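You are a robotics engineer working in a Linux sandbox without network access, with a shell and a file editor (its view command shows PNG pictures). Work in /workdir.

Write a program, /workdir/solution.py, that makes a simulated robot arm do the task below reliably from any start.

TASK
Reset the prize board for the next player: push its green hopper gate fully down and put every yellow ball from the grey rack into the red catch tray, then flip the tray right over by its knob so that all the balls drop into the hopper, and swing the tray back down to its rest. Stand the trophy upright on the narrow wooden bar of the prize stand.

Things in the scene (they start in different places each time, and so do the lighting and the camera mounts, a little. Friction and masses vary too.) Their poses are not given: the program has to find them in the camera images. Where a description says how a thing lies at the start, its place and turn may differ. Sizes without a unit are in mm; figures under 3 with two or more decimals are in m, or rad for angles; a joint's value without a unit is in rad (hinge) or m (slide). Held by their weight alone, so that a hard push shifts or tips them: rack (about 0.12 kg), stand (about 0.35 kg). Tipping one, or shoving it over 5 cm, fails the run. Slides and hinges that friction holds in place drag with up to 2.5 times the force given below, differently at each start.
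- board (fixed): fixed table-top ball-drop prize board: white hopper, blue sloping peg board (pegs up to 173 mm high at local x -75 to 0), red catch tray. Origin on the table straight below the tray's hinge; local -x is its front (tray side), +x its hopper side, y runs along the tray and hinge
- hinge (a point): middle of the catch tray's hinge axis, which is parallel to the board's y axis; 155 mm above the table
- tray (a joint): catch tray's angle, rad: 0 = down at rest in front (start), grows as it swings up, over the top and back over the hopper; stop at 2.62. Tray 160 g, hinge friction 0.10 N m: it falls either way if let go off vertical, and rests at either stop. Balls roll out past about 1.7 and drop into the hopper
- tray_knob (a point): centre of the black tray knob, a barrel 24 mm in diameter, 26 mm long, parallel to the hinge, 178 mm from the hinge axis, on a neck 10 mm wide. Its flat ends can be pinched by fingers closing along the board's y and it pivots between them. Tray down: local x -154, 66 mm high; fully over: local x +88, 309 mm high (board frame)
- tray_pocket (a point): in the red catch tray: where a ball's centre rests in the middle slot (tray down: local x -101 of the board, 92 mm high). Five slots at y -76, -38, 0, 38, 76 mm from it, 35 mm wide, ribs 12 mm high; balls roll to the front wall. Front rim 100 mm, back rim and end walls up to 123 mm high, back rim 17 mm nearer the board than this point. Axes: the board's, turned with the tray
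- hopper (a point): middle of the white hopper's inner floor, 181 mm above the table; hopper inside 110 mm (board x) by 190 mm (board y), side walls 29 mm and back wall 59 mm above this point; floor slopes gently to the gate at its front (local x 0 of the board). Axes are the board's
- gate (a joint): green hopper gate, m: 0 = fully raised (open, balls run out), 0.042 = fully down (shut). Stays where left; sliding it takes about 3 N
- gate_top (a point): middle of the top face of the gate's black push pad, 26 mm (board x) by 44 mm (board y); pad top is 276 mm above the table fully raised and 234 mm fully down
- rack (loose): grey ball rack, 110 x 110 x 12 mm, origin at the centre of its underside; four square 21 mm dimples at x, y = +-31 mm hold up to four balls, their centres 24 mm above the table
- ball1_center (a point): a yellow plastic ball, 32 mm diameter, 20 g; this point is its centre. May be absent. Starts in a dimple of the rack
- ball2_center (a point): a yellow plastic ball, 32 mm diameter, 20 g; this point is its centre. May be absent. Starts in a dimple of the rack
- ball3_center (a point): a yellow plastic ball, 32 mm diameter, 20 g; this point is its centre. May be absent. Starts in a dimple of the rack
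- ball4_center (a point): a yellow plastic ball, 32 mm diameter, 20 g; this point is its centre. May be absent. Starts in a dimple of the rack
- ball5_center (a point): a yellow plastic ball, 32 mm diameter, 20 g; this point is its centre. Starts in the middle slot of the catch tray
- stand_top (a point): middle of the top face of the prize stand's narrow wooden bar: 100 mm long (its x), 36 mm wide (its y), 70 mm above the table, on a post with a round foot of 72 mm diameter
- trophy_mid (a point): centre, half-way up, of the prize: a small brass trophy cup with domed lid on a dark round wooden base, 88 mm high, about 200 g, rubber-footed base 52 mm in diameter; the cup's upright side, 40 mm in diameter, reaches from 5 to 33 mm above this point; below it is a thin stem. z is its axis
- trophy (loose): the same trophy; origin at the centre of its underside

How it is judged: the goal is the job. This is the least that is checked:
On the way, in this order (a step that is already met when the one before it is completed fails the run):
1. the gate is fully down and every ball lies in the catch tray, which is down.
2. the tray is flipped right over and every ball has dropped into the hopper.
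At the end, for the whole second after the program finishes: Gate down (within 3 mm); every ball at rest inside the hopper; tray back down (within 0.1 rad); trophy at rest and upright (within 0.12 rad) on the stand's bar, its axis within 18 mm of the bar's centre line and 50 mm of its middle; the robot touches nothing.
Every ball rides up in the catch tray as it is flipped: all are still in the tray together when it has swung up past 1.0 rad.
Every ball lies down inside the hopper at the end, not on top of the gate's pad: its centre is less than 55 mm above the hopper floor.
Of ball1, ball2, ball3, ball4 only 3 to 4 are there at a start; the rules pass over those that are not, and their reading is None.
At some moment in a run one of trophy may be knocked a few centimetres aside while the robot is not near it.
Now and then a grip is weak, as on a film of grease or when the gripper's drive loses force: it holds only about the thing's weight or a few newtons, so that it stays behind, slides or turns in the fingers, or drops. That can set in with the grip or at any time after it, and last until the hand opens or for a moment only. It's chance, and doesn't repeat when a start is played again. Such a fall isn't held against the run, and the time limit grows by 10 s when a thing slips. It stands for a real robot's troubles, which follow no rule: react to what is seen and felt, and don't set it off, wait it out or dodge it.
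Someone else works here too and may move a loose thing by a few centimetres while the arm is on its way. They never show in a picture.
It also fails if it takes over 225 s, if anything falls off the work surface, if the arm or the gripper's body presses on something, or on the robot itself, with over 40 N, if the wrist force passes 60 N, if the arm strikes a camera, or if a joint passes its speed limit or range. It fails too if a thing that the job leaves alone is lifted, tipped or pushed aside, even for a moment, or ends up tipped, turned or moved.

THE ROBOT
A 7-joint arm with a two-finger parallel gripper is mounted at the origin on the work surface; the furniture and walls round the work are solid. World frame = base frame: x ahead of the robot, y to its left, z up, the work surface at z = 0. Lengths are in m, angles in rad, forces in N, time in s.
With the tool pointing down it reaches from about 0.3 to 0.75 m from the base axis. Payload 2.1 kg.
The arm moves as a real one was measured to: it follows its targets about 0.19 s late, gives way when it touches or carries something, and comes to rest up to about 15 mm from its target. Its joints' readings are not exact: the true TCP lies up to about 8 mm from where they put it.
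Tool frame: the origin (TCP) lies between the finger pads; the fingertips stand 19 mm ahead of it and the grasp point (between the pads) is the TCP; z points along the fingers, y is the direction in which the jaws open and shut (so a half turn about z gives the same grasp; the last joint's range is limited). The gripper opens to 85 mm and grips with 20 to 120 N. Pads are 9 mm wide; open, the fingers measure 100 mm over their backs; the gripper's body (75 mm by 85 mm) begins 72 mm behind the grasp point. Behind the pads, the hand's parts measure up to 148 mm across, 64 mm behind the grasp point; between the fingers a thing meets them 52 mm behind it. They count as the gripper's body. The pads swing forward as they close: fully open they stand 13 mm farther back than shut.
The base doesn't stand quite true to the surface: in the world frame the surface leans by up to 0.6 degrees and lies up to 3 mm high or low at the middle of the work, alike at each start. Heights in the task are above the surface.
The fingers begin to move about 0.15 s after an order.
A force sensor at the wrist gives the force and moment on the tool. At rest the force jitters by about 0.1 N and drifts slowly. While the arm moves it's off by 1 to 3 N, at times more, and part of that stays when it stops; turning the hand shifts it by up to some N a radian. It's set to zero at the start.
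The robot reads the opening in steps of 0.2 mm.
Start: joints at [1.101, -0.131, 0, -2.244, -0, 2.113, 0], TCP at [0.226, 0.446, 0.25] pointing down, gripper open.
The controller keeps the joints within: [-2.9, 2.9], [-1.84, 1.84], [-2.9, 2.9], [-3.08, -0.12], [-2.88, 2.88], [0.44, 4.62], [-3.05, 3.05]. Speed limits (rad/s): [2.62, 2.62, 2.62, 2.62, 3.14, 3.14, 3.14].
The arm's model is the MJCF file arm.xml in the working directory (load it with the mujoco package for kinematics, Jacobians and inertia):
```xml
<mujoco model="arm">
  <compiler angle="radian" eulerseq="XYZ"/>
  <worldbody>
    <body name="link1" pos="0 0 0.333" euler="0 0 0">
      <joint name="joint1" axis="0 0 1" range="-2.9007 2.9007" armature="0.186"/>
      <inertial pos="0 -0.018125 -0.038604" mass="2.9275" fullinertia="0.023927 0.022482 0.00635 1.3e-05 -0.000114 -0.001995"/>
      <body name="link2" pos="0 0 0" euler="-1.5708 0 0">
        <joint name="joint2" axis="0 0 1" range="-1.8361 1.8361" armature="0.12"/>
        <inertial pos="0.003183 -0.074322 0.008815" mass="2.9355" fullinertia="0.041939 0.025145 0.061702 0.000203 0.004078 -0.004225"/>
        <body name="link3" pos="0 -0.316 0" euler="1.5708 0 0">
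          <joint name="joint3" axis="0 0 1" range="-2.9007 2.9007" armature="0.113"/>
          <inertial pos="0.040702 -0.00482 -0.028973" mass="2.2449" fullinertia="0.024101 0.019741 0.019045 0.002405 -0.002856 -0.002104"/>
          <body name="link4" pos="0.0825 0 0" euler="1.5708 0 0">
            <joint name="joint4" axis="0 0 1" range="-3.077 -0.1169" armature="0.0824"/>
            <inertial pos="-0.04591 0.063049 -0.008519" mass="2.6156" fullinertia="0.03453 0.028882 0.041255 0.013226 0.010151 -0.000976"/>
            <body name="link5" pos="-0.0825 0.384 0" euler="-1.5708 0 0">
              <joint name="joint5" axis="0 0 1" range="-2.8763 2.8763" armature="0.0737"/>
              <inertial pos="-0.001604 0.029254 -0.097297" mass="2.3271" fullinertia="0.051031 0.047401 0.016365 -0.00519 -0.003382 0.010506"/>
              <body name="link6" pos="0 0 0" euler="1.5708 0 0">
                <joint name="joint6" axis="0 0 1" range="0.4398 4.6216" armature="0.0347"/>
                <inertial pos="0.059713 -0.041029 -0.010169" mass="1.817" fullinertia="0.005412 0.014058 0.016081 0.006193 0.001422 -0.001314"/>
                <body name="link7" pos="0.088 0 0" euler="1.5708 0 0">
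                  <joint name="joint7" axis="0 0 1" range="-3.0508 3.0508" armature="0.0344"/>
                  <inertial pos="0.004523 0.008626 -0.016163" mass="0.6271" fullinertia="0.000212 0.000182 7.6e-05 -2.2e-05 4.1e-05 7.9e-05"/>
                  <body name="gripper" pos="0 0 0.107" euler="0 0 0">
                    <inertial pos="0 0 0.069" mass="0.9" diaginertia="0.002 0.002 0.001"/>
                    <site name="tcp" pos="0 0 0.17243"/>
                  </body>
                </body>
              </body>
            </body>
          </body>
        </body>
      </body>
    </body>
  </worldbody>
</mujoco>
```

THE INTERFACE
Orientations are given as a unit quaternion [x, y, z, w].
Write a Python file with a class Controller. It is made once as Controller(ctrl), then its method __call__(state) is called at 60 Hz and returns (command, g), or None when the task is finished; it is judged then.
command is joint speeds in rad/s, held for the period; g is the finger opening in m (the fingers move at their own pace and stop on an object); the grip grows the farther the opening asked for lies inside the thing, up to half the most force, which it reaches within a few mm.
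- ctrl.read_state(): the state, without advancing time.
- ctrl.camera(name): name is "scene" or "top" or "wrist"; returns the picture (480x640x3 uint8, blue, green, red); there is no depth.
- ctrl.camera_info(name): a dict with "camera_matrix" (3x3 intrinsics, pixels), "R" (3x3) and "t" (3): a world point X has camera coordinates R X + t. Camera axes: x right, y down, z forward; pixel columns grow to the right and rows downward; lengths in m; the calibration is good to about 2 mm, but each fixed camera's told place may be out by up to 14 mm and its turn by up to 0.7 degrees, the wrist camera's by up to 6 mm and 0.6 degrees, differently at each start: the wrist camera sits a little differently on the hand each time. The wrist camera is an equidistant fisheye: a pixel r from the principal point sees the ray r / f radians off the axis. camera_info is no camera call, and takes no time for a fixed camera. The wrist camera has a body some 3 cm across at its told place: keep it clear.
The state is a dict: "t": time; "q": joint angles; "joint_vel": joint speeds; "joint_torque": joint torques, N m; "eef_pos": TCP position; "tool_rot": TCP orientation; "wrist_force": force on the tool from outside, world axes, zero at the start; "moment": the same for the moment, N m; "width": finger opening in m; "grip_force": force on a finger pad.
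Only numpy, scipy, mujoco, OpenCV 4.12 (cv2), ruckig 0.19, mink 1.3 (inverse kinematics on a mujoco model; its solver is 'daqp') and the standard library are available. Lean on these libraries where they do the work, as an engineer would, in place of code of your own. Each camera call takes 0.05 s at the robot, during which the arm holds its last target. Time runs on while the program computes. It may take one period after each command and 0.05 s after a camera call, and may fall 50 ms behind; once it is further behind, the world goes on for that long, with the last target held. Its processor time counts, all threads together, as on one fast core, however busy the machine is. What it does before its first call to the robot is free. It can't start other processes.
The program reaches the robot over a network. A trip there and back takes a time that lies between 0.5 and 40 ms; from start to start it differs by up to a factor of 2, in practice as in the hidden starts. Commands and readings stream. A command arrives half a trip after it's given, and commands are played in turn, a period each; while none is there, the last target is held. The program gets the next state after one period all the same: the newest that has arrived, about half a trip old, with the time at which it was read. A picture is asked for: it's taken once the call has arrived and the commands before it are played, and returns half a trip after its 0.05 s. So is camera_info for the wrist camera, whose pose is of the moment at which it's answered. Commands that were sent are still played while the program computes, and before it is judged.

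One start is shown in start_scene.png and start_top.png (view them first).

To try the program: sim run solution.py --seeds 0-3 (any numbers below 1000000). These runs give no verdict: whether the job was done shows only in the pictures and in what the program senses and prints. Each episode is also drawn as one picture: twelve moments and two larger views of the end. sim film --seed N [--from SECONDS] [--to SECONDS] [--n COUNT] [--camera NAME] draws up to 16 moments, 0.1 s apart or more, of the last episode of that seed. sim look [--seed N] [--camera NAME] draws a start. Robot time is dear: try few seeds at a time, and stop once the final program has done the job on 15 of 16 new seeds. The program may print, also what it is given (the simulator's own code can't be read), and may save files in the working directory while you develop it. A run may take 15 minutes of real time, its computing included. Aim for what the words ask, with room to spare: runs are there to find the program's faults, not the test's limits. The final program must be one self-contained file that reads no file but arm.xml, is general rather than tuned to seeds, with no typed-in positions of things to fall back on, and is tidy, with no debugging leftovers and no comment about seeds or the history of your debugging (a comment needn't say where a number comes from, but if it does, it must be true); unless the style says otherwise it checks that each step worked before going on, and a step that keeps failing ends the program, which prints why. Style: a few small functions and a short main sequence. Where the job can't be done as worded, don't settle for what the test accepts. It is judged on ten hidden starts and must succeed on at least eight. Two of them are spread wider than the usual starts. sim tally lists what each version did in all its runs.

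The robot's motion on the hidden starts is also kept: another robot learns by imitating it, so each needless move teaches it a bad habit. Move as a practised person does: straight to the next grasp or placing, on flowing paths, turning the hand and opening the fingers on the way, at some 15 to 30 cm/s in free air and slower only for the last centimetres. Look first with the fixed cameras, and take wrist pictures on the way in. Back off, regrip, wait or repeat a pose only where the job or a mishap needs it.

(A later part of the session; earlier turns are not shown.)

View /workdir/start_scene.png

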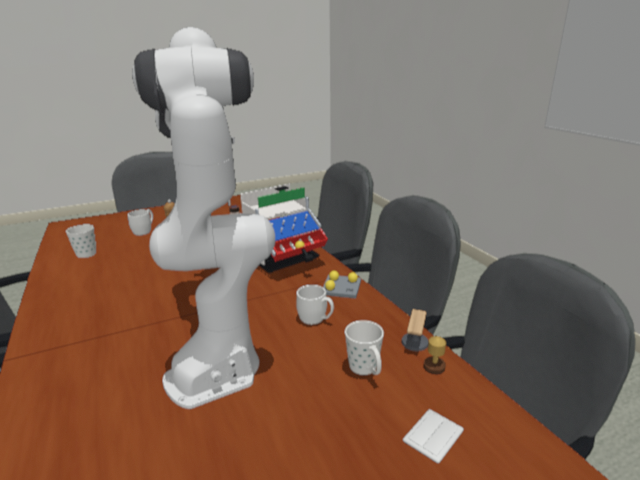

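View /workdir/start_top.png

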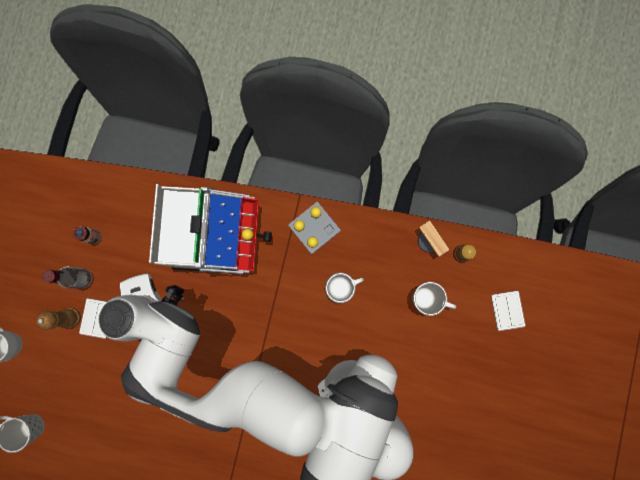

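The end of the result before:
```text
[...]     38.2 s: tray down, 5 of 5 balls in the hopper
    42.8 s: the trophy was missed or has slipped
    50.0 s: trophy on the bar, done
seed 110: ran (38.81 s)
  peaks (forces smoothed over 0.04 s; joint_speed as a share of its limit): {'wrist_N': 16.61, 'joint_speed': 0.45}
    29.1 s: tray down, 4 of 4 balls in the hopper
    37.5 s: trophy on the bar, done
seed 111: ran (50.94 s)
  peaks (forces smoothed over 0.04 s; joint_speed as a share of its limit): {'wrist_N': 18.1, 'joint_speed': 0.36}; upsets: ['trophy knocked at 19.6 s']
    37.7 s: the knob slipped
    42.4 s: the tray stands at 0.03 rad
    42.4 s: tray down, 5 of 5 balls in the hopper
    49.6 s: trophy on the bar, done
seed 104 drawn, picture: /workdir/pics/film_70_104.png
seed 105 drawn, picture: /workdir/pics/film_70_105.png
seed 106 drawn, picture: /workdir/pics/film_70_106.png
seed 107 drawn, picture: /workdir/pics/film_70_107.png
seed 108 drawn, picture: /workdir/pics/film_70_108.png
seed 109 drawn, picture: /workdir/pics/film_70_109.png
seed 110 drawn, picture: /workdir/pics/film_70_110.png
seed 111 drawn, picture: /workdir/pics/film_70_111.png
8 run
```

```bash
cd /workdir; sim film --seed 106 --from 6 --to 19 --n 16 --camera wrist; cp pics/film_70_106.png pics/f106.png; cat solution.py tail.py > dev.py; sim run dev.py --seeds 106,108,111 | grep -v "drawn"
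```

View /workdir/pics/f106.png

```text
picture: /workdir/pics/part_4_106.png
seed 106: ran (20.72 s)
  peaks (forces smoothed over 0.04 s; joint_speed as a share of its limit): {'wrist_N': 15.0, 'joint_speed': 0.33}
  printed:
       1.8 shut_gate h=71 [ 9.7  7.9 -0. ]
    3.8 s: gate shut
       6.2 pick_ball h=58 [-12.1 -60.3  -0. ]
       7.6 pick_ball h=53 [-61.   11.7   0. ]
       8.8 pick_ball h=55 None
       8.8 pick_ball h=55 None
       8.8 pick_ball h=55 None
       9.3 pick_ball h=58 None
       10.2 pick_ball h=48 [78.4 42.3 -0. ]
       11.4 pick_ball h=66 [-17.8 -53.9   0. ]
       12.2 pick_ball h=53 [-60.7  11.6   0. ]
       13.4 pick_ball h=54 None
       13.4 pick_ball h=54 None
       13.4 pick_ball h=54 None
       15.1 pick_ball h=51 [-12.5 -60.   -0. ]
       16.5 pick_ball h=53 [-60.5  12.6   0. ]
       17.6 pick_ball h=55 None
       17.6 pick_ball h=55 None
       17.6 pick_ball h=55 None
       18.1 pick_ball h=59 None
       19.0 pick_ball h=48 None
    stopped at 19.4 s: a ball cannot be brought into the tray
    d/r3425.pkl table 4.2
seed 108: ran (46.69 s, 0.09 s of it while the program computed)
  peaks (forces smoothed over 0.04 s; joint_speed as a share of its limit): {'wrist_N': 15.18, 'joint_speed': 0.33}; upsets: ['trophy was moved 27 mm at 6.8 s', 'trophy knocked at 28.4 s']
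  printed:
       1.6 shut_gate h=71 [ 6.9  8.7 -0. ]
    3.6 s: gate shut
    10.3 s: 2 balls in the tray
    16.6 s: 3 balls in the tray
    22.9 s: 4 balls in the tray
    28.6 s: tray flipped over
    32.9 s: tray down, 4 of 4 balls in the hopper
       35.2 pick_trophy h=117 [-3.1 -3.9  0. ]
       36.0 pick_trophy h=58 [1.3 2.7 0. ]
    37.7 s: the trophy was missed or has slipped
       39.7 pick_trophy h=169 [-0.1  0.2  0. ]
       40.5 pick_trophy h=56 [3.6 2.7 0. ]
       42.9 place_trophy h=45 None
       43.2 place_trophy h=47 [-2.8 -6.7  0. ]
    45.2 s: trophy on the bar, done
    d/r9902.pkl table 3.8
seed 111: ran (51.05 s, 0.11 s of it while the program computed)
  peaks (forces smoothed over 0.04 s; joint_speed as a share of its limit): {'wrist_N': 18.1, 'joint_speed': 0.36}; upsets: ['trophy knocked at 19.6 s']
  printed:
       1.7 shut_gate h=73 [ 2.5 14.7 -0. ]
    3.8 s: gate shut
    9.6 s: 2 balls in the tray
    14.8 s: 3 balls in the tray
    20.2 s: 4 balls in the tray
    25.5 s: 5 balls in the tray
    31.1 s: tray flipped over
    37.7 s: the knob slipped
    42.4 s: the tray stands at 0.03 rad
    42.4 s: tray down, 5 of 5 balls in the hopper
       43.9 pick_trophy h=107 [ 1.3 -2.7  0. ]
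       44.7 pick_trophy h=59 [-0.2  2.8  0. ]
       47.2 place_trophy h=45 [-2.9 -8.5  0. ]
       47.6 place_trophy h=46 [ 0.9 -0.2  0. ]
    49.6 s: trophy on the bar, done
    d/r5400.pkl table 3.8
3 run
```

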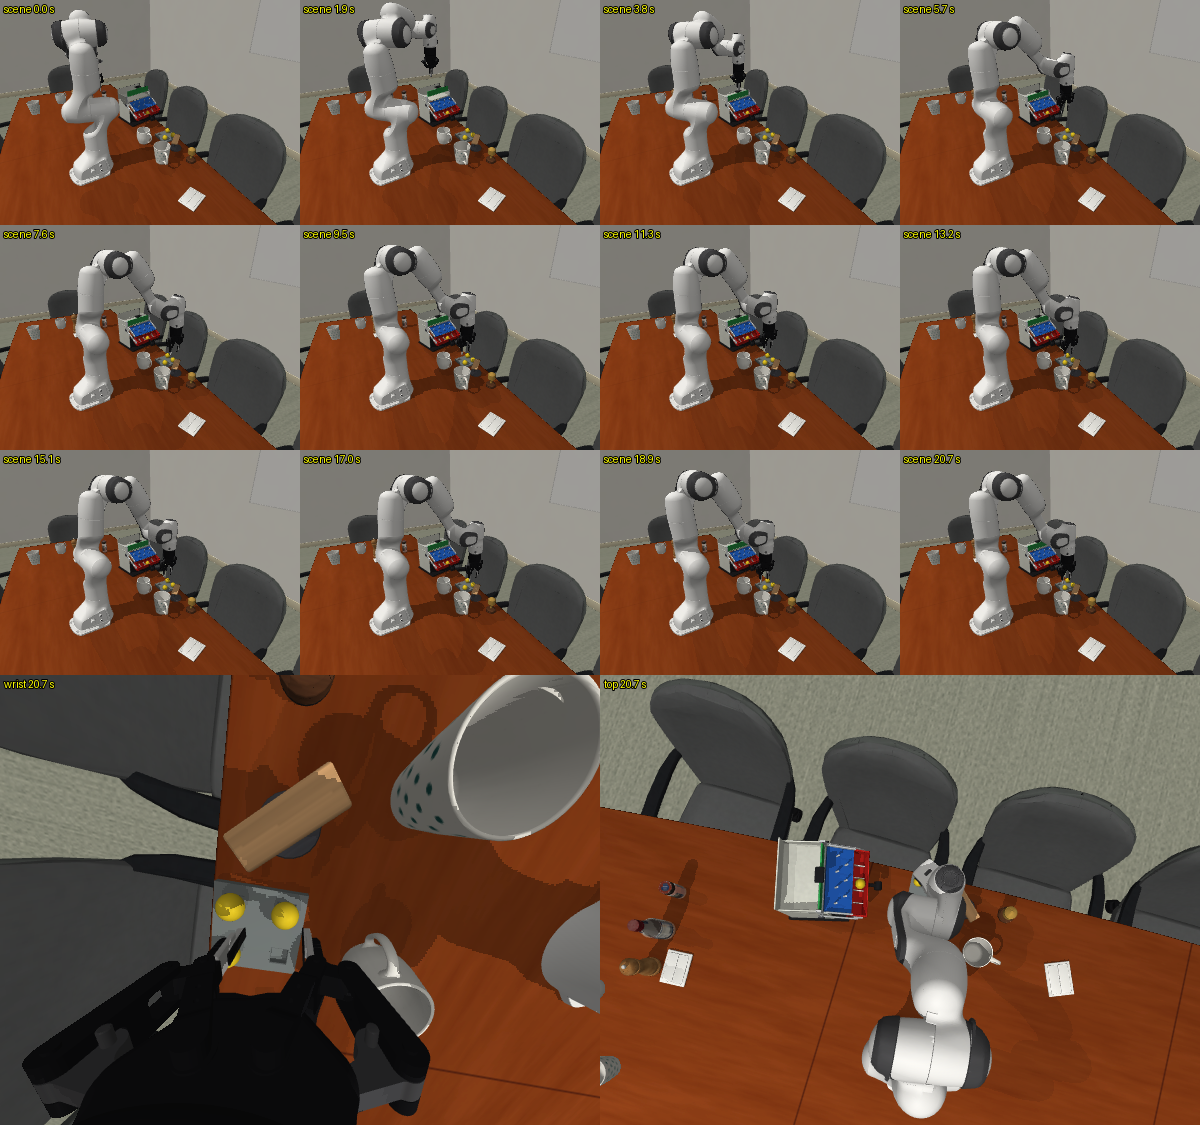

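```bash
cd /workdir && cat solution.py
```

```bash
cd /workdir && cat tail.py show.py ends.py; python show.py 3425 pics 4 11; ls -t d | head
```

```text
"""Reset the prize board: shut the gate, load the tray, flip it, and stand the trophy on its bar.

Lengths are in m and heights are above the table. A pose is [x, y, z, yaw] of the TCP with the
fingers pointing down. Steps that take time are generators that yield one command per period.
"""
from collections import deque

import cv2
import mink
import mujoco
import numpy as np
import ruckig
from scipy.spatial.transform import Rotation

DT = 1 / 60
LAG_TICKS = 14                      # periods by which the readings trail the commands
FAST, SWING, SLOW, TOUCH = 0.28, 0.20, 0.09, 0.035          # speeds, m/s
TRIES = 4
UP = np.array([0, 0, 1.0, 0])

HAND_SKEW = Rotation.from_rotvec([0.011, 0.011, 0.040])     # the true hand against its readings
TIP = 0.019                         # shut fingertips ahead of the TCP
BALL_RADIUS, BALL_IN_RACK = 0.016, 0.024
BALL_GRIP = 0.010                   # TCP above a held ball's centre
POCKET = np.array([-0.101, 0, 0.092])
SLOTS = np.array([-0.076, -0.038, 0, 0.038, 0.076])
DROP_X, DROP_Z = -0.103, 0.128      # where a ball is let go: fingertips clear of the tray's walls
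HINGE = np.array([0, 0, 0.155])
KNOB = np.array([-0.154, 0, 0.066])
KNOB_LENGTH, KNOB_PINCH = 0.026, 0.0244      # a light pinch lets the knob pivot without creeping
KNOB_GRIP = np.array([0, 0, -0.005])         # TCP from the knob's centre
TRAY_SECTION = [(-0.127, 0.098), (-0.081, 0.124), (-0.063, 0.092), (-0.108, 0.066)]     # (x, z), tray down
TRAY_DOWN, TRAY_OVER, OVERSWING = 0.09, 2.62, 0.05
PAD_UP, PAD_DOWN, HOPPER_FLOOR = 0.276, 0.234, 0.181
CUP_MID, CUP_WIDTH, TROPHY_GRIP = 0.063, 0.040, 0.065
BAR_TOP, BAR_LENGTH = 0.070, 0.100
CARRY_Z, TRAVEL_Z, TROPHY_CARRY_Z = 0.152, 0.18, 0.20       # TCP heights that clear tray and mugs

# HSV ranges
YELLOW = [((21, 130, 50), (36, 255, 255))]
BRASS = [((17, 130, 70), (32, 215, 255))]
WOOD = [((13, 55, 90), (33, 145, 255)), ((13, 12, 250), (33, 145, 255))]
GREEN = [((55, 90, 30), (85, 255, 255))]
RED = [((0, 140, 50), (3, 255, 255)), ((173, 140, 50), (180, 255, 255))]
WHITE = [((0, 0, 115), (180, 45, 255))]
GREY = [((0, 0, 0), (180, 90, 255))]
DARK = [((0, 0, 0), (180, 255, 60))]


class Failed(Exception):
    """A step that cannot be completed."""


# ---------------------------------------------------------------- vision

class View:
    """A picture, the pose of the camera and, for the wrist camera, where the TCP was."""

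    def __init__(self, image, matrix, rotation, eye, tcp=None):
        self.hsv = cv2.cvtColor(cv2.GaussianBlur(image, (3, 3), 0), cv2.COLOR_BGR2HSV)
        self.focal, self.centre = matrix[0, 0], matrix[:2, 2]
        self.rotation, self.eye, self.tcp = rotation, eye, tcp
        self.fisheye = tcp is not None

    def rays(self, pixels):
        xy = (np.asarray(pixels, float) - self.centre) / self.focal
        r = np.linalg.norm(xy, axis=-1, keepdims=True) + 1e-9
        angle = r if self.fisheye else np.arctan(r)
        return np.concatenate([xy / r * np.sin(angle), np.cos(angle)], -1) @ self.rotation

    def pixels(self, points):
        p = (np.asarray(points) - self.eye) @ self.rotation.T
        r = np.linalg.norm(p[..., :2], axis=-1, keepdims=True) + 1e-9
        angle = np.arctan2(r, p[..., 2:])
        return self.centre + self.focal * p[..., :2] / r * (angle if self.fisheye else np.tan(angle))

    def on_level(self, pixels, z):
        rays = self.rays(pixels)
        return self.eye + rays * (z - self.eye[2]) / rays[..., 2:]

    def mask(self, colour):
        return np.bitwise_or.reduce([cv2.inRange(self.hsv, *limits) for limits in colour])

    def shows(self, colour, points):
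        """For each world point, whether the picture has that colour there."""
        u, v = np.int32(self.pixels(points) + 0.5).T
        return self.mask(colour)[np.clip(v, 0, 479), np.clip(u, 0, 639)] > 0

    def saturation(self, outline):
        """Median saturation inside an outline."""
        x, y, w, h = cv2.boundingRect(outline)
        inside = cv2.fillPoly(np.zeros((h, w), np.uint8), [outline - [x, y]], 1)
        return np.median(self.hsv[y:y + h, x:x + w, 1][inside > 0])


def outlines(mask):
    """Pixel outlines of a mask's blobs, without specks and fringes."""
    mask = cv2.morphologyEx(mask, cv2.MORPH_OPEN, np.ones((3, 3), np.uint8))
    found = cv2.findContours(mask, cv2.RETR_EXTERNAL, cv2.CHAIN_APPROX_NONE)[0]
    return [c[:, 0] for c in found if len(c) >= 16]


def rectangle(points):
    """Centre, length, width and direction of the least rectangle round level points."""
    centre, (a, b), angle = cv2.minAreaRect(np.float32(points[:, :2] * 1000))
    centre = np.append(np.array(centre) / 1000, points[0, 2])
    return centre, max(a, b) / 1000, min(a, b) / 1000, np.radians(angle if a >= b else angle + 90)


def apart(a, b):
    """Horizontal distance."""
    return np.linalg.norm(np.asarray(a)[..., :2] - np.asarray(b)[..., :2], axis=-1)


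def in_reach(point):
    return 0.22 < apart(point, [0, 0]) < 0.78


def nearest(candidates, point, within):
    close = [c for c in candidates if apart(c, point) < within]
    return min(close, key=lambda c: apart(c, point), default=None)


def heading(angle):
    return np.array([np.cos(angle), np.sin(angle), 0])


def ring(centre, radius):
    angles = np.linspace(0, 2 * np.pi, 24, endpoint=False)
    return centre + radius * np.c_[np.cos(angles), np.sin(angles), 0 * angles]


def locate_wrist_camera(view):
    """The wrist camera's true place on the hand, from the open fingers' black pads.

    The view is in the tool frame. Each pad's outline is matched near where the told mount
    puts it; the camera lies where the rays through the two pad corners meet.
    """
    zoom, search = 4, 22
    light = np.log(view.hsv[..., 2].astype(np.float32) + 20)
    band = cv2.getStructuringElement(cv2.MORPH_ELLIPSE, (4 * zoom + 1,) * 2)
    rows, values = [], []
    for side in (-1, 1):
        pad = np.array([[x, side * y, z] for x in (-0.0045, 0.0045) for y in (0.0427, 0.0437)
                        for z in (0.004, -0.034)])
        corners = view.pixels(pad)
        u, v = np.int32(corners[0]) - [24, 6]
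        shape = np.zeros((32 * zoom, 40 * zoom), np.uint8)
        hull = cv2.convexHull(np.int32(((corners - [u, v] + 0.5) * zoom - 0.5) * 16))
        cv2.fillConvexPoly(shape, hull, 1, shift=4)
        outside, inside = cv2.dilate(shape, band) - shape, shape - cv2.erode(shape, band)
        template = np.float32(outside / outside.sum() - inside / inside.sum())
        window = light[v - search:v + 32 + search, u - search:u + 40 + search]
        window = cv2.resize(window, None, fx=zoom, fy=zoom, interpolation=cv2.INTER_CUBIC)
        best = cv2.minMaxLoc(cv2.matchTemplate(window, template, cv2.TM_CCORR))[3]
        ray = view.rays(corners[0] + np.array(best) / zoom - search)
        rows.append(np.eye(3) - np.outer(ray, ray))
        values.append(rows[-1] @ pad[0])
    eye = np.linalg.lstsq(np.vstack(rows), np.hstack(values), rcond=None)[0]
    return eye if np.linalg.norm(eye - view.eye) < 0.012 else view.eye


def find_balls(view, z):
    """Centres of the yellow balls, taken to lie at height z."""
    balls = []
    for outline in outlines(view.mask(YELLOW)):
        pixel, radius = cv2.minEnclosingCircle(outline)
        centre = view.on_level(pixel, z)
        size = (radius + 0.5) / view.focal * np.linalg.norm(centre - view.eye) / BALL_RADIUS
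        if 0.8 < size < 1.2 and view.saturation(outline) > (187 if view.fisheye else 170):
            balls.append(centre)
    return balls


def ball_height(view, ball):
    """The height of a ball's centre: in the rack if grey surrounds it, else on the table."""
    in_rack = view.shows(GREY + DARK, ring(ball, 1.35 * BALL_RADIUS)).mean() > 0.55
    return BALL_IN_RACK if in_rack else BALL_RADIUS + 0.002


def find_trophies(view, z):
    """Centres of brass shapes the size of the upright trophy's cup, its middle at height z."""
    cups = []
    for outline in outlines(view.mask(BRASS)):
        centre, length, width, _ = rectangle(view.on_level(outline, z))
        if 0.031 < width < 0.049 and length < 0.072 and in_reach(centre):
            cups.append(centre)
    return cups


def find_fallen_trophy(view):
    """The cup's centre and the direction from base to lid of a trophy on its side, or None."""
    for outline in outlines(view.mask(BRASS)):
        points = view.on_level(outline, CUP_WIDTH / 2)
        centre, length, width, _ = rectangle(points)
        stem_shows = cv2.contourArea(outline) < 0.93 * cv2.contourArea(cv2.convexHull(outline))
        if 0.034 < width < 0.048 and 0.055 < length < 0.090 and stem_shows and in_reach(centre):
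            shape = cv2.fillPoly(np.zeros(view.hsv.shape[:2], np.uint8), [outline], 1)
            thickest = cv2.minMaxLoc(cv2.distanceTransform(shape, cv2.DIST_L2, 5))[3]
            cup = view.on_level(thickest, CUP_WIDTH / 2)
            reach = apart(points, cup)
            dx, dy, _ = cup - points[reach > reach.max() - 0.005].mean(axis=0)
            return np.append(cup, np.arctan2(dy, dx))
    return None


def find_bars(view):
    """Poses of solid wooden rectangles the size of the stand's bar."""
    bars = []
    for outline in outlines(view.mask(WOOD)):
        points = view.on_level(outline, BAR_TOP)
        centre, length, width, angle = rectangle(points)
        solid = cv2.contourArea(np.float32(points[:, :2])) > 0.75 * length * width
        if 0.088 < length < 0.115 and 0.026 < width < 0.048 and solid and in_reach(centre):
            bars.append(np.append(centre, angle))
    return bars


def find_bar_behind_trophy(view, expected):
    """The bar's middle from what shows of it beside the held trophy, or None."""
    mask, base = view.mask(WOOD), view.tcp - [0, 0, TROPHY_GRIP]
    trophy = np.vstack([ring(base, 0.027), ring(base + [0, 0, 0.088], 0.022)])
    cv2.fillConvexPoly(mask, cv2.convexHull(np.int32(view.pixels(trophy))), 0)
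    parts = [view.on_level(o, BAR_TOP) for o in outlines(mask) if cv2.contourArea(o) > 120]
    parts = [part for part in parts if apart(part.mean(axis=0), expected) < 0.10]
    if not parts:
        return None
    points = np.vstack(parts)
    centre, length, width, _ = rectangle(points)
    if 0.092 < length < 0.112 and 0.030 < width < 0.046:
        return centre
    along = heading(expected[3])
    along *= np.sign(along @ (centre - view.on_level(view.pixels(base), BAR_TOP)))
    one_end = len(parts) == 1 and 0.030 < np.ptp(np.cross(points, along)[:, 2]) < 0.046
    if one_end and apart(view.tcp, expected) < 0.025:
        return centre + along * (np.max((points - centre) @ along) - BAR_LENGTH / 2)
    return None


def find_pads(view):
    """Centres of black shapes the size of the raised gate's push pad."""
    dark = view.mask([((0, 0, 0), (180, 255, 95))]) & ~view.mask(GREEN)
    dark = cv2.morphologyEx(dark, cv2.MORPH_OPEN, np.ones((9, 9), np.uint8))
    found = cv2.findContours(dark, cv2.RETR_LIST, cv2.CHAIN_APPROX_NONE)[0]
    shapes = [rectangle(view.on_level(c[:, 0], PAD_UP)) for c in found]
    return [centre for centre, length, width, _ in shapes
            if 0.034 < length < 0.054 and 0.019 < width < 0.036]


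def find_mug_rims(view, balls):
    """Points round the white mugs, which the open hand has to keep clear of."""
    rims = [np.zeros((0, 3))]
    for outline in outlines(view.mask(WHITE)):
        points = view.on_level(outline, 0.09)
        _, length, width, _ = rectangle(points)
        holds_balls = any(apart(points, ball).min() < 0.04 for ball in balls)
        if 0.06 < width < 0.10 and length < 0.15 and not holds_balls:
            rims.append(points)
    return np.vstack(rims)


def with_tray(points, angle):
    """Board-frame points of the tray, swung up about the hinge."""
    return HINGE + Rotation.from_rotvec(np.multiply.outer(angle, [0, 1, 0])).apply(points - HINGE)


class Board:
    """The board's frame, from the gate's direction and the ball in the tray's middle slot."""

    def __init__(self, top):
        green = cv2.findNonZero(top.mask(GREEN))
        if green is None:
            raise Failed("the gate is not in the top picture")
        gate = top.on_level(green[:, 0], PAD_UP - 0.015)
        gate = gate[apart(gate, np.median(gate, axis=0)) < 0.15]
        pocket = nearest(find_balls(top, POCKET[2]), gate.mean(axis=0), 0.15)
        if pocket is None:
            raise Failed("no ball is seen in the tray's middle slot")
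        dx, dy, *middle = cv2.fitLine(np.float32(gate[:, :2]), cv2.DIST_L2, 0, 0.01, 0.01).ravel()
        back = np.array([dy, -dx]) * np.sign(np.dot([dy, -dx], middle - pocket[:2]))
        self.yaw = float(np.arctan2(back[1], back[0]))
        self.turn = Rotation.from_euler("z", self.yaw)
        self.origin = self.first_origin = pocket - self.turn.apply(POCKET)

    def world(self, points):
        return self.origin + self.turn.apply(points)

    def local(self, points):
        return self.turn.inv().apply(points - self.origin)

    def pose(self, point):
        """The hand at a board-frame point, its jaws closing along the hinge."""
        return np.append(self.world(point), self.yaw)

    def loose_balls(self, view):
        """The balls in a view that lie off the board."""
        balls = []
        for ball in find_balls(view, BALL_IN_RACK):
            x, y, _ = self.local(view.on_level(view.pixels(ball), POCKET[2]))
            if not (-0.125 < x < 0.15 and abs(y) < 0.11) and in_reach(ball):
                balls.append(ball)
        return balls

    def shows_ball(self, view, point):
        return view.shows(YELLOW, ring(self.world(point), 0.008)).mean() > 0.6

    def filled_slots(self, view):
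        return {i for i, y in enumerate(SLOTS) if self.shows_ball(view, POCKET + [0, y, 0])}

    def refine(self, view):
        """Shift the frame so that the balls seen in the lowered tray sit in their slots."""
        offsets = [self.local(ball) - POCKET - [0, y, 0]
                   for ball in find_balls(view, POCKET[2]) for y in SLOTS]
        offsets = [offset for offset in offsets if np.linalg.norm(offset) < 0.014]
        if offsets:
            self.origin = self.world(np.median(offsets, axis=0))

    def tray_angle(self, view):
        """The angle at which the tray's outline best covers the red in a wrist view."""
        red, hidden = view.mask(RED), view.mask(DARK + YELLOW)
        red, other = red[::2, ::2], ~(red | hidden)[::2, ::2]
        box = np.array([[x, y, z] for x, z in TRAY_SECTION for y in (-0.097, 0, 0.097)])

        def score(angle):
            hull = cv2.convexHull(np.int32(view.pixels(self.world(with_tray(box, angle))) * 8))
            shape = cv2.fillConvexPoly(np.zeros_like(red), hull, 255, shift=4)
            return cv2.countNonZero(shape & red) - 0.5 * cv2.countNonZero(shape & other)

        rough = max(np.linspace(0, TRAY_OVER, 27), key=score)
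        return max(np.clip(rough + np.linspace(-0.08, 0.08, 17), 0, TRAY_OVER), key=score)

    def hopper_balls(self, view):
< truncated lines 333-642 >
...rm.goal[2]))
            elif far is None:
                break
        return None

    def look_from(self, pose):
        """After a mishap: let go, and take a wrist picture from that pose."""
        arm = self.arm
        yield from arm.release(max(arm.opening, 0.05))
        yield from arm.rise(pose[2], blend=0.06)
        arm.opening = 0.085
        yield from arm.move(at_height(pose, arm.goal[2]), blend=0.04)
        yield from arm.move(pose)
        yield from arm.wait(0.3)
        return self.cameras.wrist()

    # the gate

    def shut_gate(self):
        arm, board = self.arm, self.board

        def locate(view, pose):
            ball = nearest(find_balls(view, POCKET[2]), board.world(POCKET), 0.07)
            if ball is None:
                return None
            board.origin = ball - board.turn.apply(POCKET)
            expected = board.world([0, 0, PAD_UP])
            pad = nearest(find_pads(view), expected, 0.02)
            return np.append(expected if pad is None else pad, board.yaw) + TIP * UP

        arm.opening, arm.trimming = 0.0, True
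        touch = board.pose([0, 0, PAD_UP + TIP])
        yield from arm.rise(touch[2] + 0.075, blend=0.07)
        yield from arm.move(touch + 0.075 * UP, blend=0.03)
        if (yield from self.home_in(touch, locate)) is None:
            return False
        yield from arm.run(blend=0.012)
        stopped = yield from arm.press(PAD_UP - PAD_DOWN + 0.05, 0.06, 11)
        if not stopped or abs(arm.tcp[2] - TIP - PAD_DOWN) > 0.012:
            return False
        self.say("gate shut")
        arm.set_height(PAD_DOWN + TIP)
        self.cameras.top_error = board.first_origin - board.origin
        self.first_look.eye -= self.cameras.top_error
        self.survey(self.first_look)
        yield from arm.rise(PAD_DOWN + TIP + 0.02, blend=0.015)
        yield from arm.move(board.pose([-0.09, 0, 0.245]), blend=0.05)
        return True

    # the balls

    def pick_ball(self):
        arm, board = self.arm, self.board

        def locate(view, pose):
            balls = board.loose_balls(view)
            ball = nearest(balls, pose, 0.15)
            if ball is None:
                return None
            if len(balls) > len(self.loose):
                self.loose = [other for other in balls if other is not ball]
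                seen = len(balls) + len(self.filled) + self.in_hopper
                self.balls = max(self.balls, min(seen, len(SLOTS)))
            ball = view.on_level(view.pixels(ball), ball_height(view, ball))
            return np.append(ball, pose[3]) + BALL_GRIP * UP

        self.loose.sort(key=lambda ball: apart(ball, arm.goal))
        ball = self.loose.pop(0)
        obstacles = [self.mugs, board.outline()] + ([] if self.trophy is None else [ring(self.trophy, 0.02)])
        grasp = np.append(ball, clear_yaw(ball, board.yaw, np.vstack(obstacles), 0.074)) + BALL_GRIP * UP
        arm.opening, arm.trimming = 0.052, True
        yield from arm.rise(CARRY_Z - 0.02, blend=0.03)
        yield from arm.move(at_height(grasp, CARRY_Z), blend=0.04)
        grasp = yield from self.home_in(grasp, locate)
        if grasp is None:
            return False
        yield from arm.grip()
        if (yield from arm.carry(at_height(grasp, CARRY_Z), 2 * BALL_RADIUS, blend=0.05)):
            return True
        self.say("the ball stayed behind")
        self.loose.append(grasp[:3] - [0, 0, BALL_GRIP])
        return False

    def drop_ball(self):
        arm, board = self.arm, self.board
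        slot = min(set(range(len(SLOTS))) - self.filled, key=lambda i: abs(SLOTS[i]))
        drop = board.pose([DROP_X, SLOTS[slot], DROP_Z + BALL_GRIP])
        if not (yield from arm.carry(at_height(drop, CARRY_Z), 2 * BALL_RADIUS, blend=0.03)):
            self.say("the ball was dropped")
            return
        yield from arm.move(drop, SLOW)
        yield from arm.wait(0.6, lambda: apart(arm.tcp, drop) < 0.006)
        yield from arm.release(0.044)
        for _ in range(2):
            yield from arm.wait(0.15)
            view = self.cameras.wrist()
            self.filled |= board.filled_slots(view)
            if slot in self.filled:
                board.refine(view)
                break

    def fetch_ball(self):
        board, before = self.board, len(self.filled)
        if not self.loose:
            view = yield from self.look_from(board.pose([-0.12, 0, 0.30]))
            self.filled |= board.filled_slots(view)
            self.loose = board.loose_balls(view) or board.loose_balls(self.cameras.top())
        if len(self.filled) == before and self.loose and (yield from self.pick_ball()):
            yield from self.drop_ball()
            if len(self.filled) == before:
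                self.loose = []
        return len(self.filled) > before

    # the tray

    def find_tray(self):
        """After a slip: look for the tray from high up, then again from just above its knob."""
        board = self.board
        far = yield from self.look_from(board.pose([0, 0, 0.39]))
        knob = with_tray(KNOB, board.tray_angle(far))
        near = yield from self.look_from(board.pose(knob * [0.8, 1, 1] + [0, 0, 0.08]))
        self.tray = board.tray_angle(near)
        self.filled, self.loose = board.filled_slots(far) | board.filled_slots(near), []
        self.say(f"the tray stands at {self.tray:.2f} rad")

    def pinch_knob(self):
        arm = self.arm
        arm.opening, arm.trimming = 0.048, True
        grasp = self.board.pose(with_tray(KNOB, self.tray) + KNOB_GRIP)
        yield from arm.move(at_height(grasp, arm.goal[2]), blend=0.025)
        yield from arm.move(grasp + 0.03 * UP, blend=0.02)
        arm.add_line(grasp, SLOW)
        yield from arm.grip(KNOB_PINCH)

    def swing_tray(self, stop):
        """Carry the knob round the hinge and ease the tray against that stop."""
        arm, board = self.arm, self.board

        def add_arc(end, speed):
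            start, self.tray = self.tray, end
            arm.add_path(lambda u: np.c_[board.world(with_tray(KNOB, start + u * (end - start))), 0 * u],
                         np.linalg.norm(KNOB - HINGE) * abs(end - start), speed)

        def slipped():
            if arm.state["grip_force"] < 5:
                arm.opening = 0.0
            return not arm.holds(KNOB_LENGTH)

        if not arm.holds(KNOB_LENGTH):
            yield from self.pinch_knob()
        arm.trimming = False
        overswing = OVERSWING if stop > 0 else -OVERSWING
        if abs(stop - self.tray) > 2 * OVERSWING:
            add_arc(stop - overswing, SWING)
            yield from arm.run(blend=0.004, until=slipped)
        add_arc(stop + overswing, TOUCH)
        if (yield from arm.run(until=slipped)) or (yield from arm.wait(0.2, slipped)):
            arm.halt()
            self.say("the knob slipped")
            return False
        return True

    def flip_tray(self):
        board = self.board
        while self.tray < TRAY_DOWN and len(self.filled) + self.in_hopper < self.balls:
            yield from insist(self.fetch_ball, "a ball cannot be brought into the tray")
            self.say(f"{len(self.filled)} balls in the tray")
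        if (yield from self.swing_tray(TRAY_OVER)):
            yield from self.arm.wait(0.25)
            view = self.cameras.wrist()
            if board.shows_ball(view, [0, 0, PAD_DOWN + BALL_RADIUS]):
                raise Failed("a ball has come to rest on the gate's pad")
            if board.tray_angle(view) > TRAY_OVER - 0.12:
                self.in_hopper, self.filled = board.hopper_balls(view), set()
                self.say("tray flipped over")
                return True
        yield from self.find_tray()
        return False

    def lower_tray(self):
        if (yield from self.swing_tray(0.0)):
            yield from self.arm.release(0.048)
            yield from self.arm.rise(TRAVEL_Z, blend=0.04)
            self.tray = self.board.tray_angle(self.cameras.wrist())
        else:
            yield from self.find_tray()
        return self.tray < TRAY_DOWN

    def fill_hopper(self):
        board = self.board
        yield from insist(self.flip_tray, "the tray cannot be flipped over")
        yield from insist(self.lower_tray, "the tray will not come back to its rest")
        top = self.cameras.top()
        self.note_prize(top)
        self.in_hopper = max(self.in_hopper, board.hopper_balls(top))
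        if self.in_hopper < self.balls:
            self.in_hopper = board.hopper_balls((yield from self.look_from(board.pose([0.06, 0, 0.33]))))
            yield from self.arm.move(board.pose([-0.12, 0, 0.30]), blend=0.04)
        self.say(f"tray down, {self.in_hopper} of {self.balls} balls in the hopper")
        return self.in_hopper >= self.balls

    # the trophy

    def yaw_for_bar(self):
        """A yaw that puts the jaws along the bar, so that its ends show beside the held trophy."""
        yaws = self.bar[3] + np.pi * np.arange(-2.5, 3)
        yaws = [y for y in yaws if within_wrist_range(y, self.bar) and within_wrist_range(y, self.trophy)]
        return min(yaws, key=lambda yaw: abs(yaw - self.arm.goal[3]))

    def trophy_obstacles(self):
        """Points round the things that may stand near the trophy."""
        bar = [ring(self.bar[:3] + x * heading(self.bar[3]), 0.018) for x in (-0.035, 0, 0.035)]
        return np.vstack([self.mugs, self.board.outline(), *bar])

    def right_trophy(self, fallen):
        """Take the fallen trophy by its cup, tip the hand over, and set it down on its base."""
        arm = self.arm
        half_turns = round((bearing(fallen) - fallen[3]) / np.pi)
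        yaw, side = fallen[3] + np.pi * half_turns, (-1) ** (half_turns % 2)
        grasp = np.r_[fallen[:2], CUP_WIDTH / 2 + 0.003, yaw]
        toward_base = max(0.0, -np.cos(fallen[3] - bearing(fallen)))      # little room to lean that way
        lean_to_grasp, lean_to_stand = 0.55 - 0.35 * toward_base, 0.98 + 0.17 * toward_base
        arm.opening = 0.066
        yield from arm.move(at_height(grasp, TRAVEL_Z), SWING, blend=0.08)
        yield from arm.tilt(side * lean_to_grasp)
        yield from arm.move(grasp + 0.05 * UP, blend=0.02)
        arm.add_line(grasp, SLOW)
        yield from arm.grip()
        yield from arm.rise(TRAVEL_Z, blend=0.04)
        if arm.holds(CUP_WIDTH):
            self.trophy = fallen[:3] - 0.025 * heading(fallen[3])
            yaw = leaning_yaw(self.trophy, yaw, -side, self.trophy_obstacles())
            arm.add_line(np.r_[self.trophy[:2], TRAVEL_Z, yaw], SWING)
            yield from arm.tilt(0.0)
            yield from arm.run(blend=0.05)
            yield from arm.tilt(-side * lean_to_stand)
            yield from arm.move(at_height(arm.goal, CUP_MID + 0.025), SWING, blend=0.005)
            yield from arm.press(0.05, TOUCH, 3)
            yield from arm.release(0.066)
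            yield from arm.rise(TRAVEL_Z, blend=0.04)
        yield from arm.tilt(0.0)

    def pick_trophy(self):
        arm = self.arm

        def grasp_at(cup, preferred):
            return np.r_[cup[:2], TROPHY_GRIP, clear_yaw(cup, preferred, self.trophy_obstacles(), 0.056)]

        def locate(view, pose):
            self.note_bar(view)
            cup = nearest(find_trophies(view, CUP_MID), pose, 0.12)
            if cup is None:
                return None
            return np.r_[cup[:2], pose[2:]] if apart(cup, pose) < 0.011 else grasp_at(cup, pose[3])

        arm.opening = 0.066
        grasp = grasp_at(self.trophy, self.yaw_for_bar())
        yield from arm.move(at_height(grasp, TRAVEL_Z), blend=0.04)
        if (yield from self.home_in(grasp, locate)) is None:
            return False
        yield from arm.grip()
        return (yield from arm.carry(at_height(arm.goal, TROPHY_CARRY_Z), CUP_WIDTH, blend=0.04))

    def place_trophy(self):
        arm = self.arm

        def locate(view, pose):
            middle = find_bar_behind_trophy(view, self.bar) if arm.holds(CUP_WIDTH) else None
            if middle is None:
                return None
            self.bar = np.append(middle, self.bar[3])
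            return np.r_[middle[:2], pose[2:]]

        place = np.r_[self.bar[:2], BAR_TOP + TROPHY_GRIP + 0.010, self.yaw_for_bar()]
        if not (yield from arm.carry(at_height(place, TROPHY_CARRY_Z), CUP_WIDTH, blend=0.02)):
            return False
        place = yield from self.home_in(place, locate, slack=0.022)
        if not arm.holds(CUP_WIDTH):
            arm.halt()
            return False
        if place is None:
            raise Failed("the stand's bar cannot be seen under the trophy")
        yield from arm.run(blend=0.012)
        if not (yield from arm.press(0.04, TOUCH, 3)):
            raise Failed("the trophy does not meet the bar")
        arm.add_line(at_height(place, arm.tcp[2]), TOUCH)
        yield from arm.release(0.066)
        yield from arm.rise(place[2] + 0.06, blend=0)
        return True

    def trophy_on_bar(self, view):
        return nearest(find_trophies(view, BAR_TOP + CUP_MID), self.bar, 0.014) is not None

    def find_trophy(self):
        """After a mishap: find the trophy, righting it if it fell; returns whether it is on the bar."""
        arm = self.arm
        for _ in range(TRIES):
            x, y, _ = arm.tcp + 0.04 * heading(arm.goal[3])
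            view = yield from self.look_from(np.array([x, y, 0.24, arm.goal[3]]))
            if self.trophy_on_bar(view):
                return True
            fallen = find_fallen_trophy(view)
            if fallen is None:
                if not self.note_prize(view) and not self.note_prize(self.cameras.top()):
                    raise Failed("the trophy is not to be seen on the table")
                return False
            self.say("the trophy lies on its side")
            yield from self.right_trophy(fallen)
        raise Failed("the trophy cannot be set upright")

    def stand_trophy(self):
        if self.trophy is None or self.bar is None:
            raise Failed("the trophy or the stand is not in the top picture")
        if (yield from self.pick_trophy()) and (yield from self.place_trophy()):
            if self.trophy_on_bar(self.cameras.wrist()):
                return True
        self.say("the trophy was missed or has slipped")
        return (yield from self.find_trophy())


def main(ctrl, arm):
    arm.start()
    try:
        job = Job(arm, Cameras(ctrl, arm))
        yield from insist(job.shut_gate, "the gate will not go down")
        yield from insist(job.fill_hopper, "not every ball is in the hopper")
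        yield from insist(job.stand_trophy, "the trophy cannot be stood on the bar")
        job.say("trophy on the bar, done")
    except Failed as reason:
        print(f"stopped at {arm.state['t']:.1f} s: {reason}")


class Controller:
    def __init__(self, ctrl):
        self.arm = Arm()
        self.commands = main(ctrl, self.arm)

    def __call__(self, state):
        self.arm.state = state
        return next(self.commands, None)
```

```text

# ---- development logging
import pickle, traceback, sys
_LOG=[];_PICS=[]
_vi=View.__init__
def _v(self,image,*a):
    _vi(self,image,*a);_PICS.append(dict(im=image,a=a,k=len(_LOG),who=sys._getframe(2).f_code.co_name))
View.__init__=_v
_hi=Job.home_in
def _h(self,target,locate,*a,**k):
    def loc(view,pose):
        s=locate(view,pose)
        if s is None or apart(s,pose)>.008 or locate.__qualname__.count('trophy'): print('   %.1f %s h=%.0f'%(self.arm.state['t'],locate.__qualname__.split('.')[1],(self.arm.tcp[2]-pose[2])*1e3),None if s is None else np.round((s-pose)[:3]*1e3,1))
        return s
    return (yield from _hi(self,target,loc,*a,**k))
Job.home_in=_h
_C=Controller
class Controller(_C):
    def __call__(self,state):
        try: r=_C.__call__(self,state)
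        except Exception: print(traceback.format_exc()); r=None
        a=self.arm;_LOG.append(dict(state,pose=a.pose.copy(),trim=a.trim.copy(),table=a.table,g=a.opening))
        if r is None:
            name='d/r%d.pkl'%(abs(_PICS[1]['a'][2][0]*1e6)%10000)
            pickle.dump((_LOG,_PICS),open(name,'wb'));print(name,'table %.1f'%(a.table*1e3))
        return r
import pickle,sys,cv2,numpy as np
np.set_printoptions(precision=1,suppress=True,linewidth=220)
L,P=pickle.load(open('d/r%s.pkl'%sys.argv[1],'rb'))
if sys.argv[2]=='log':
    a,b=map(float,sys.argv[3:5]);n=int(sys.argv[5]) if len(sys.argv)>5 else 6
    for l in L[::n]:
        if a<=l['t']<=b:print('%.2f'%l['t'],l['pose'][:3]*1e3,(l['eef_pos']-[0,0,l['table']]-l['pose'][:3])*1e3,'trim',l['trim']*1e3,'F',l['wrist_force'],'w %.1f g %.0f'%(l['width']*1e3,l['grip_force']))
else:
    a,b=map(float,sys.argv[3:5]);T=[]
    for p in P:
        t=L[min(p['k'],len(L)-1)]['t']
        if a<=t<=b:
            im=p['im'].copy();cv2.putText(im,'%.1f %s'%(t,p['who']),(5,20),0,.7,(0,255,0),2);T.append(im)
    n=3 if len(T)<10 else 4;T+=[T[0]*0]*(-len(T)%n)
    o=np.vstack([np.hstack(T[i:i+n]) for i in range(0,len(T),n)]);s=min(1,1700/o.shape[1]);cv2.imwrite('pics/a.png',cv2.resize(o,None,fx=s,fy=s,interpolation=cv2.INTER_AREA))
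import sys,cv2,numpy as np
T=[]
for f in sys.argv[1:]:
    im=cv2.imread(f);o=np.hstack([im[735:1035,150:480],im[790:1010,690:1130].repeat(1,0)[:0].reshape(0,0,3) if 0 else cv2.resize(im[810:1000,700:1100],(632,300))]);cv2.putText(o,f.split('_')[-1][:-4],(5,25),0,.8,(0,255,0),2);T.append(o)
T+=[T[0]*0]*(len(T)%2)
cv2.imwrite('pics/a.png',np.vstack([np.hstack(T[i:i+2]) for i in range(0,len(T),2)]))
r9902.pkl
r5400.pkl
r3425.pkl
r9238.pkl
r2986.pkl
r4411.pkl
r2848.pkl
r471.pkl
r5012.pkl
r5925.pkl
```

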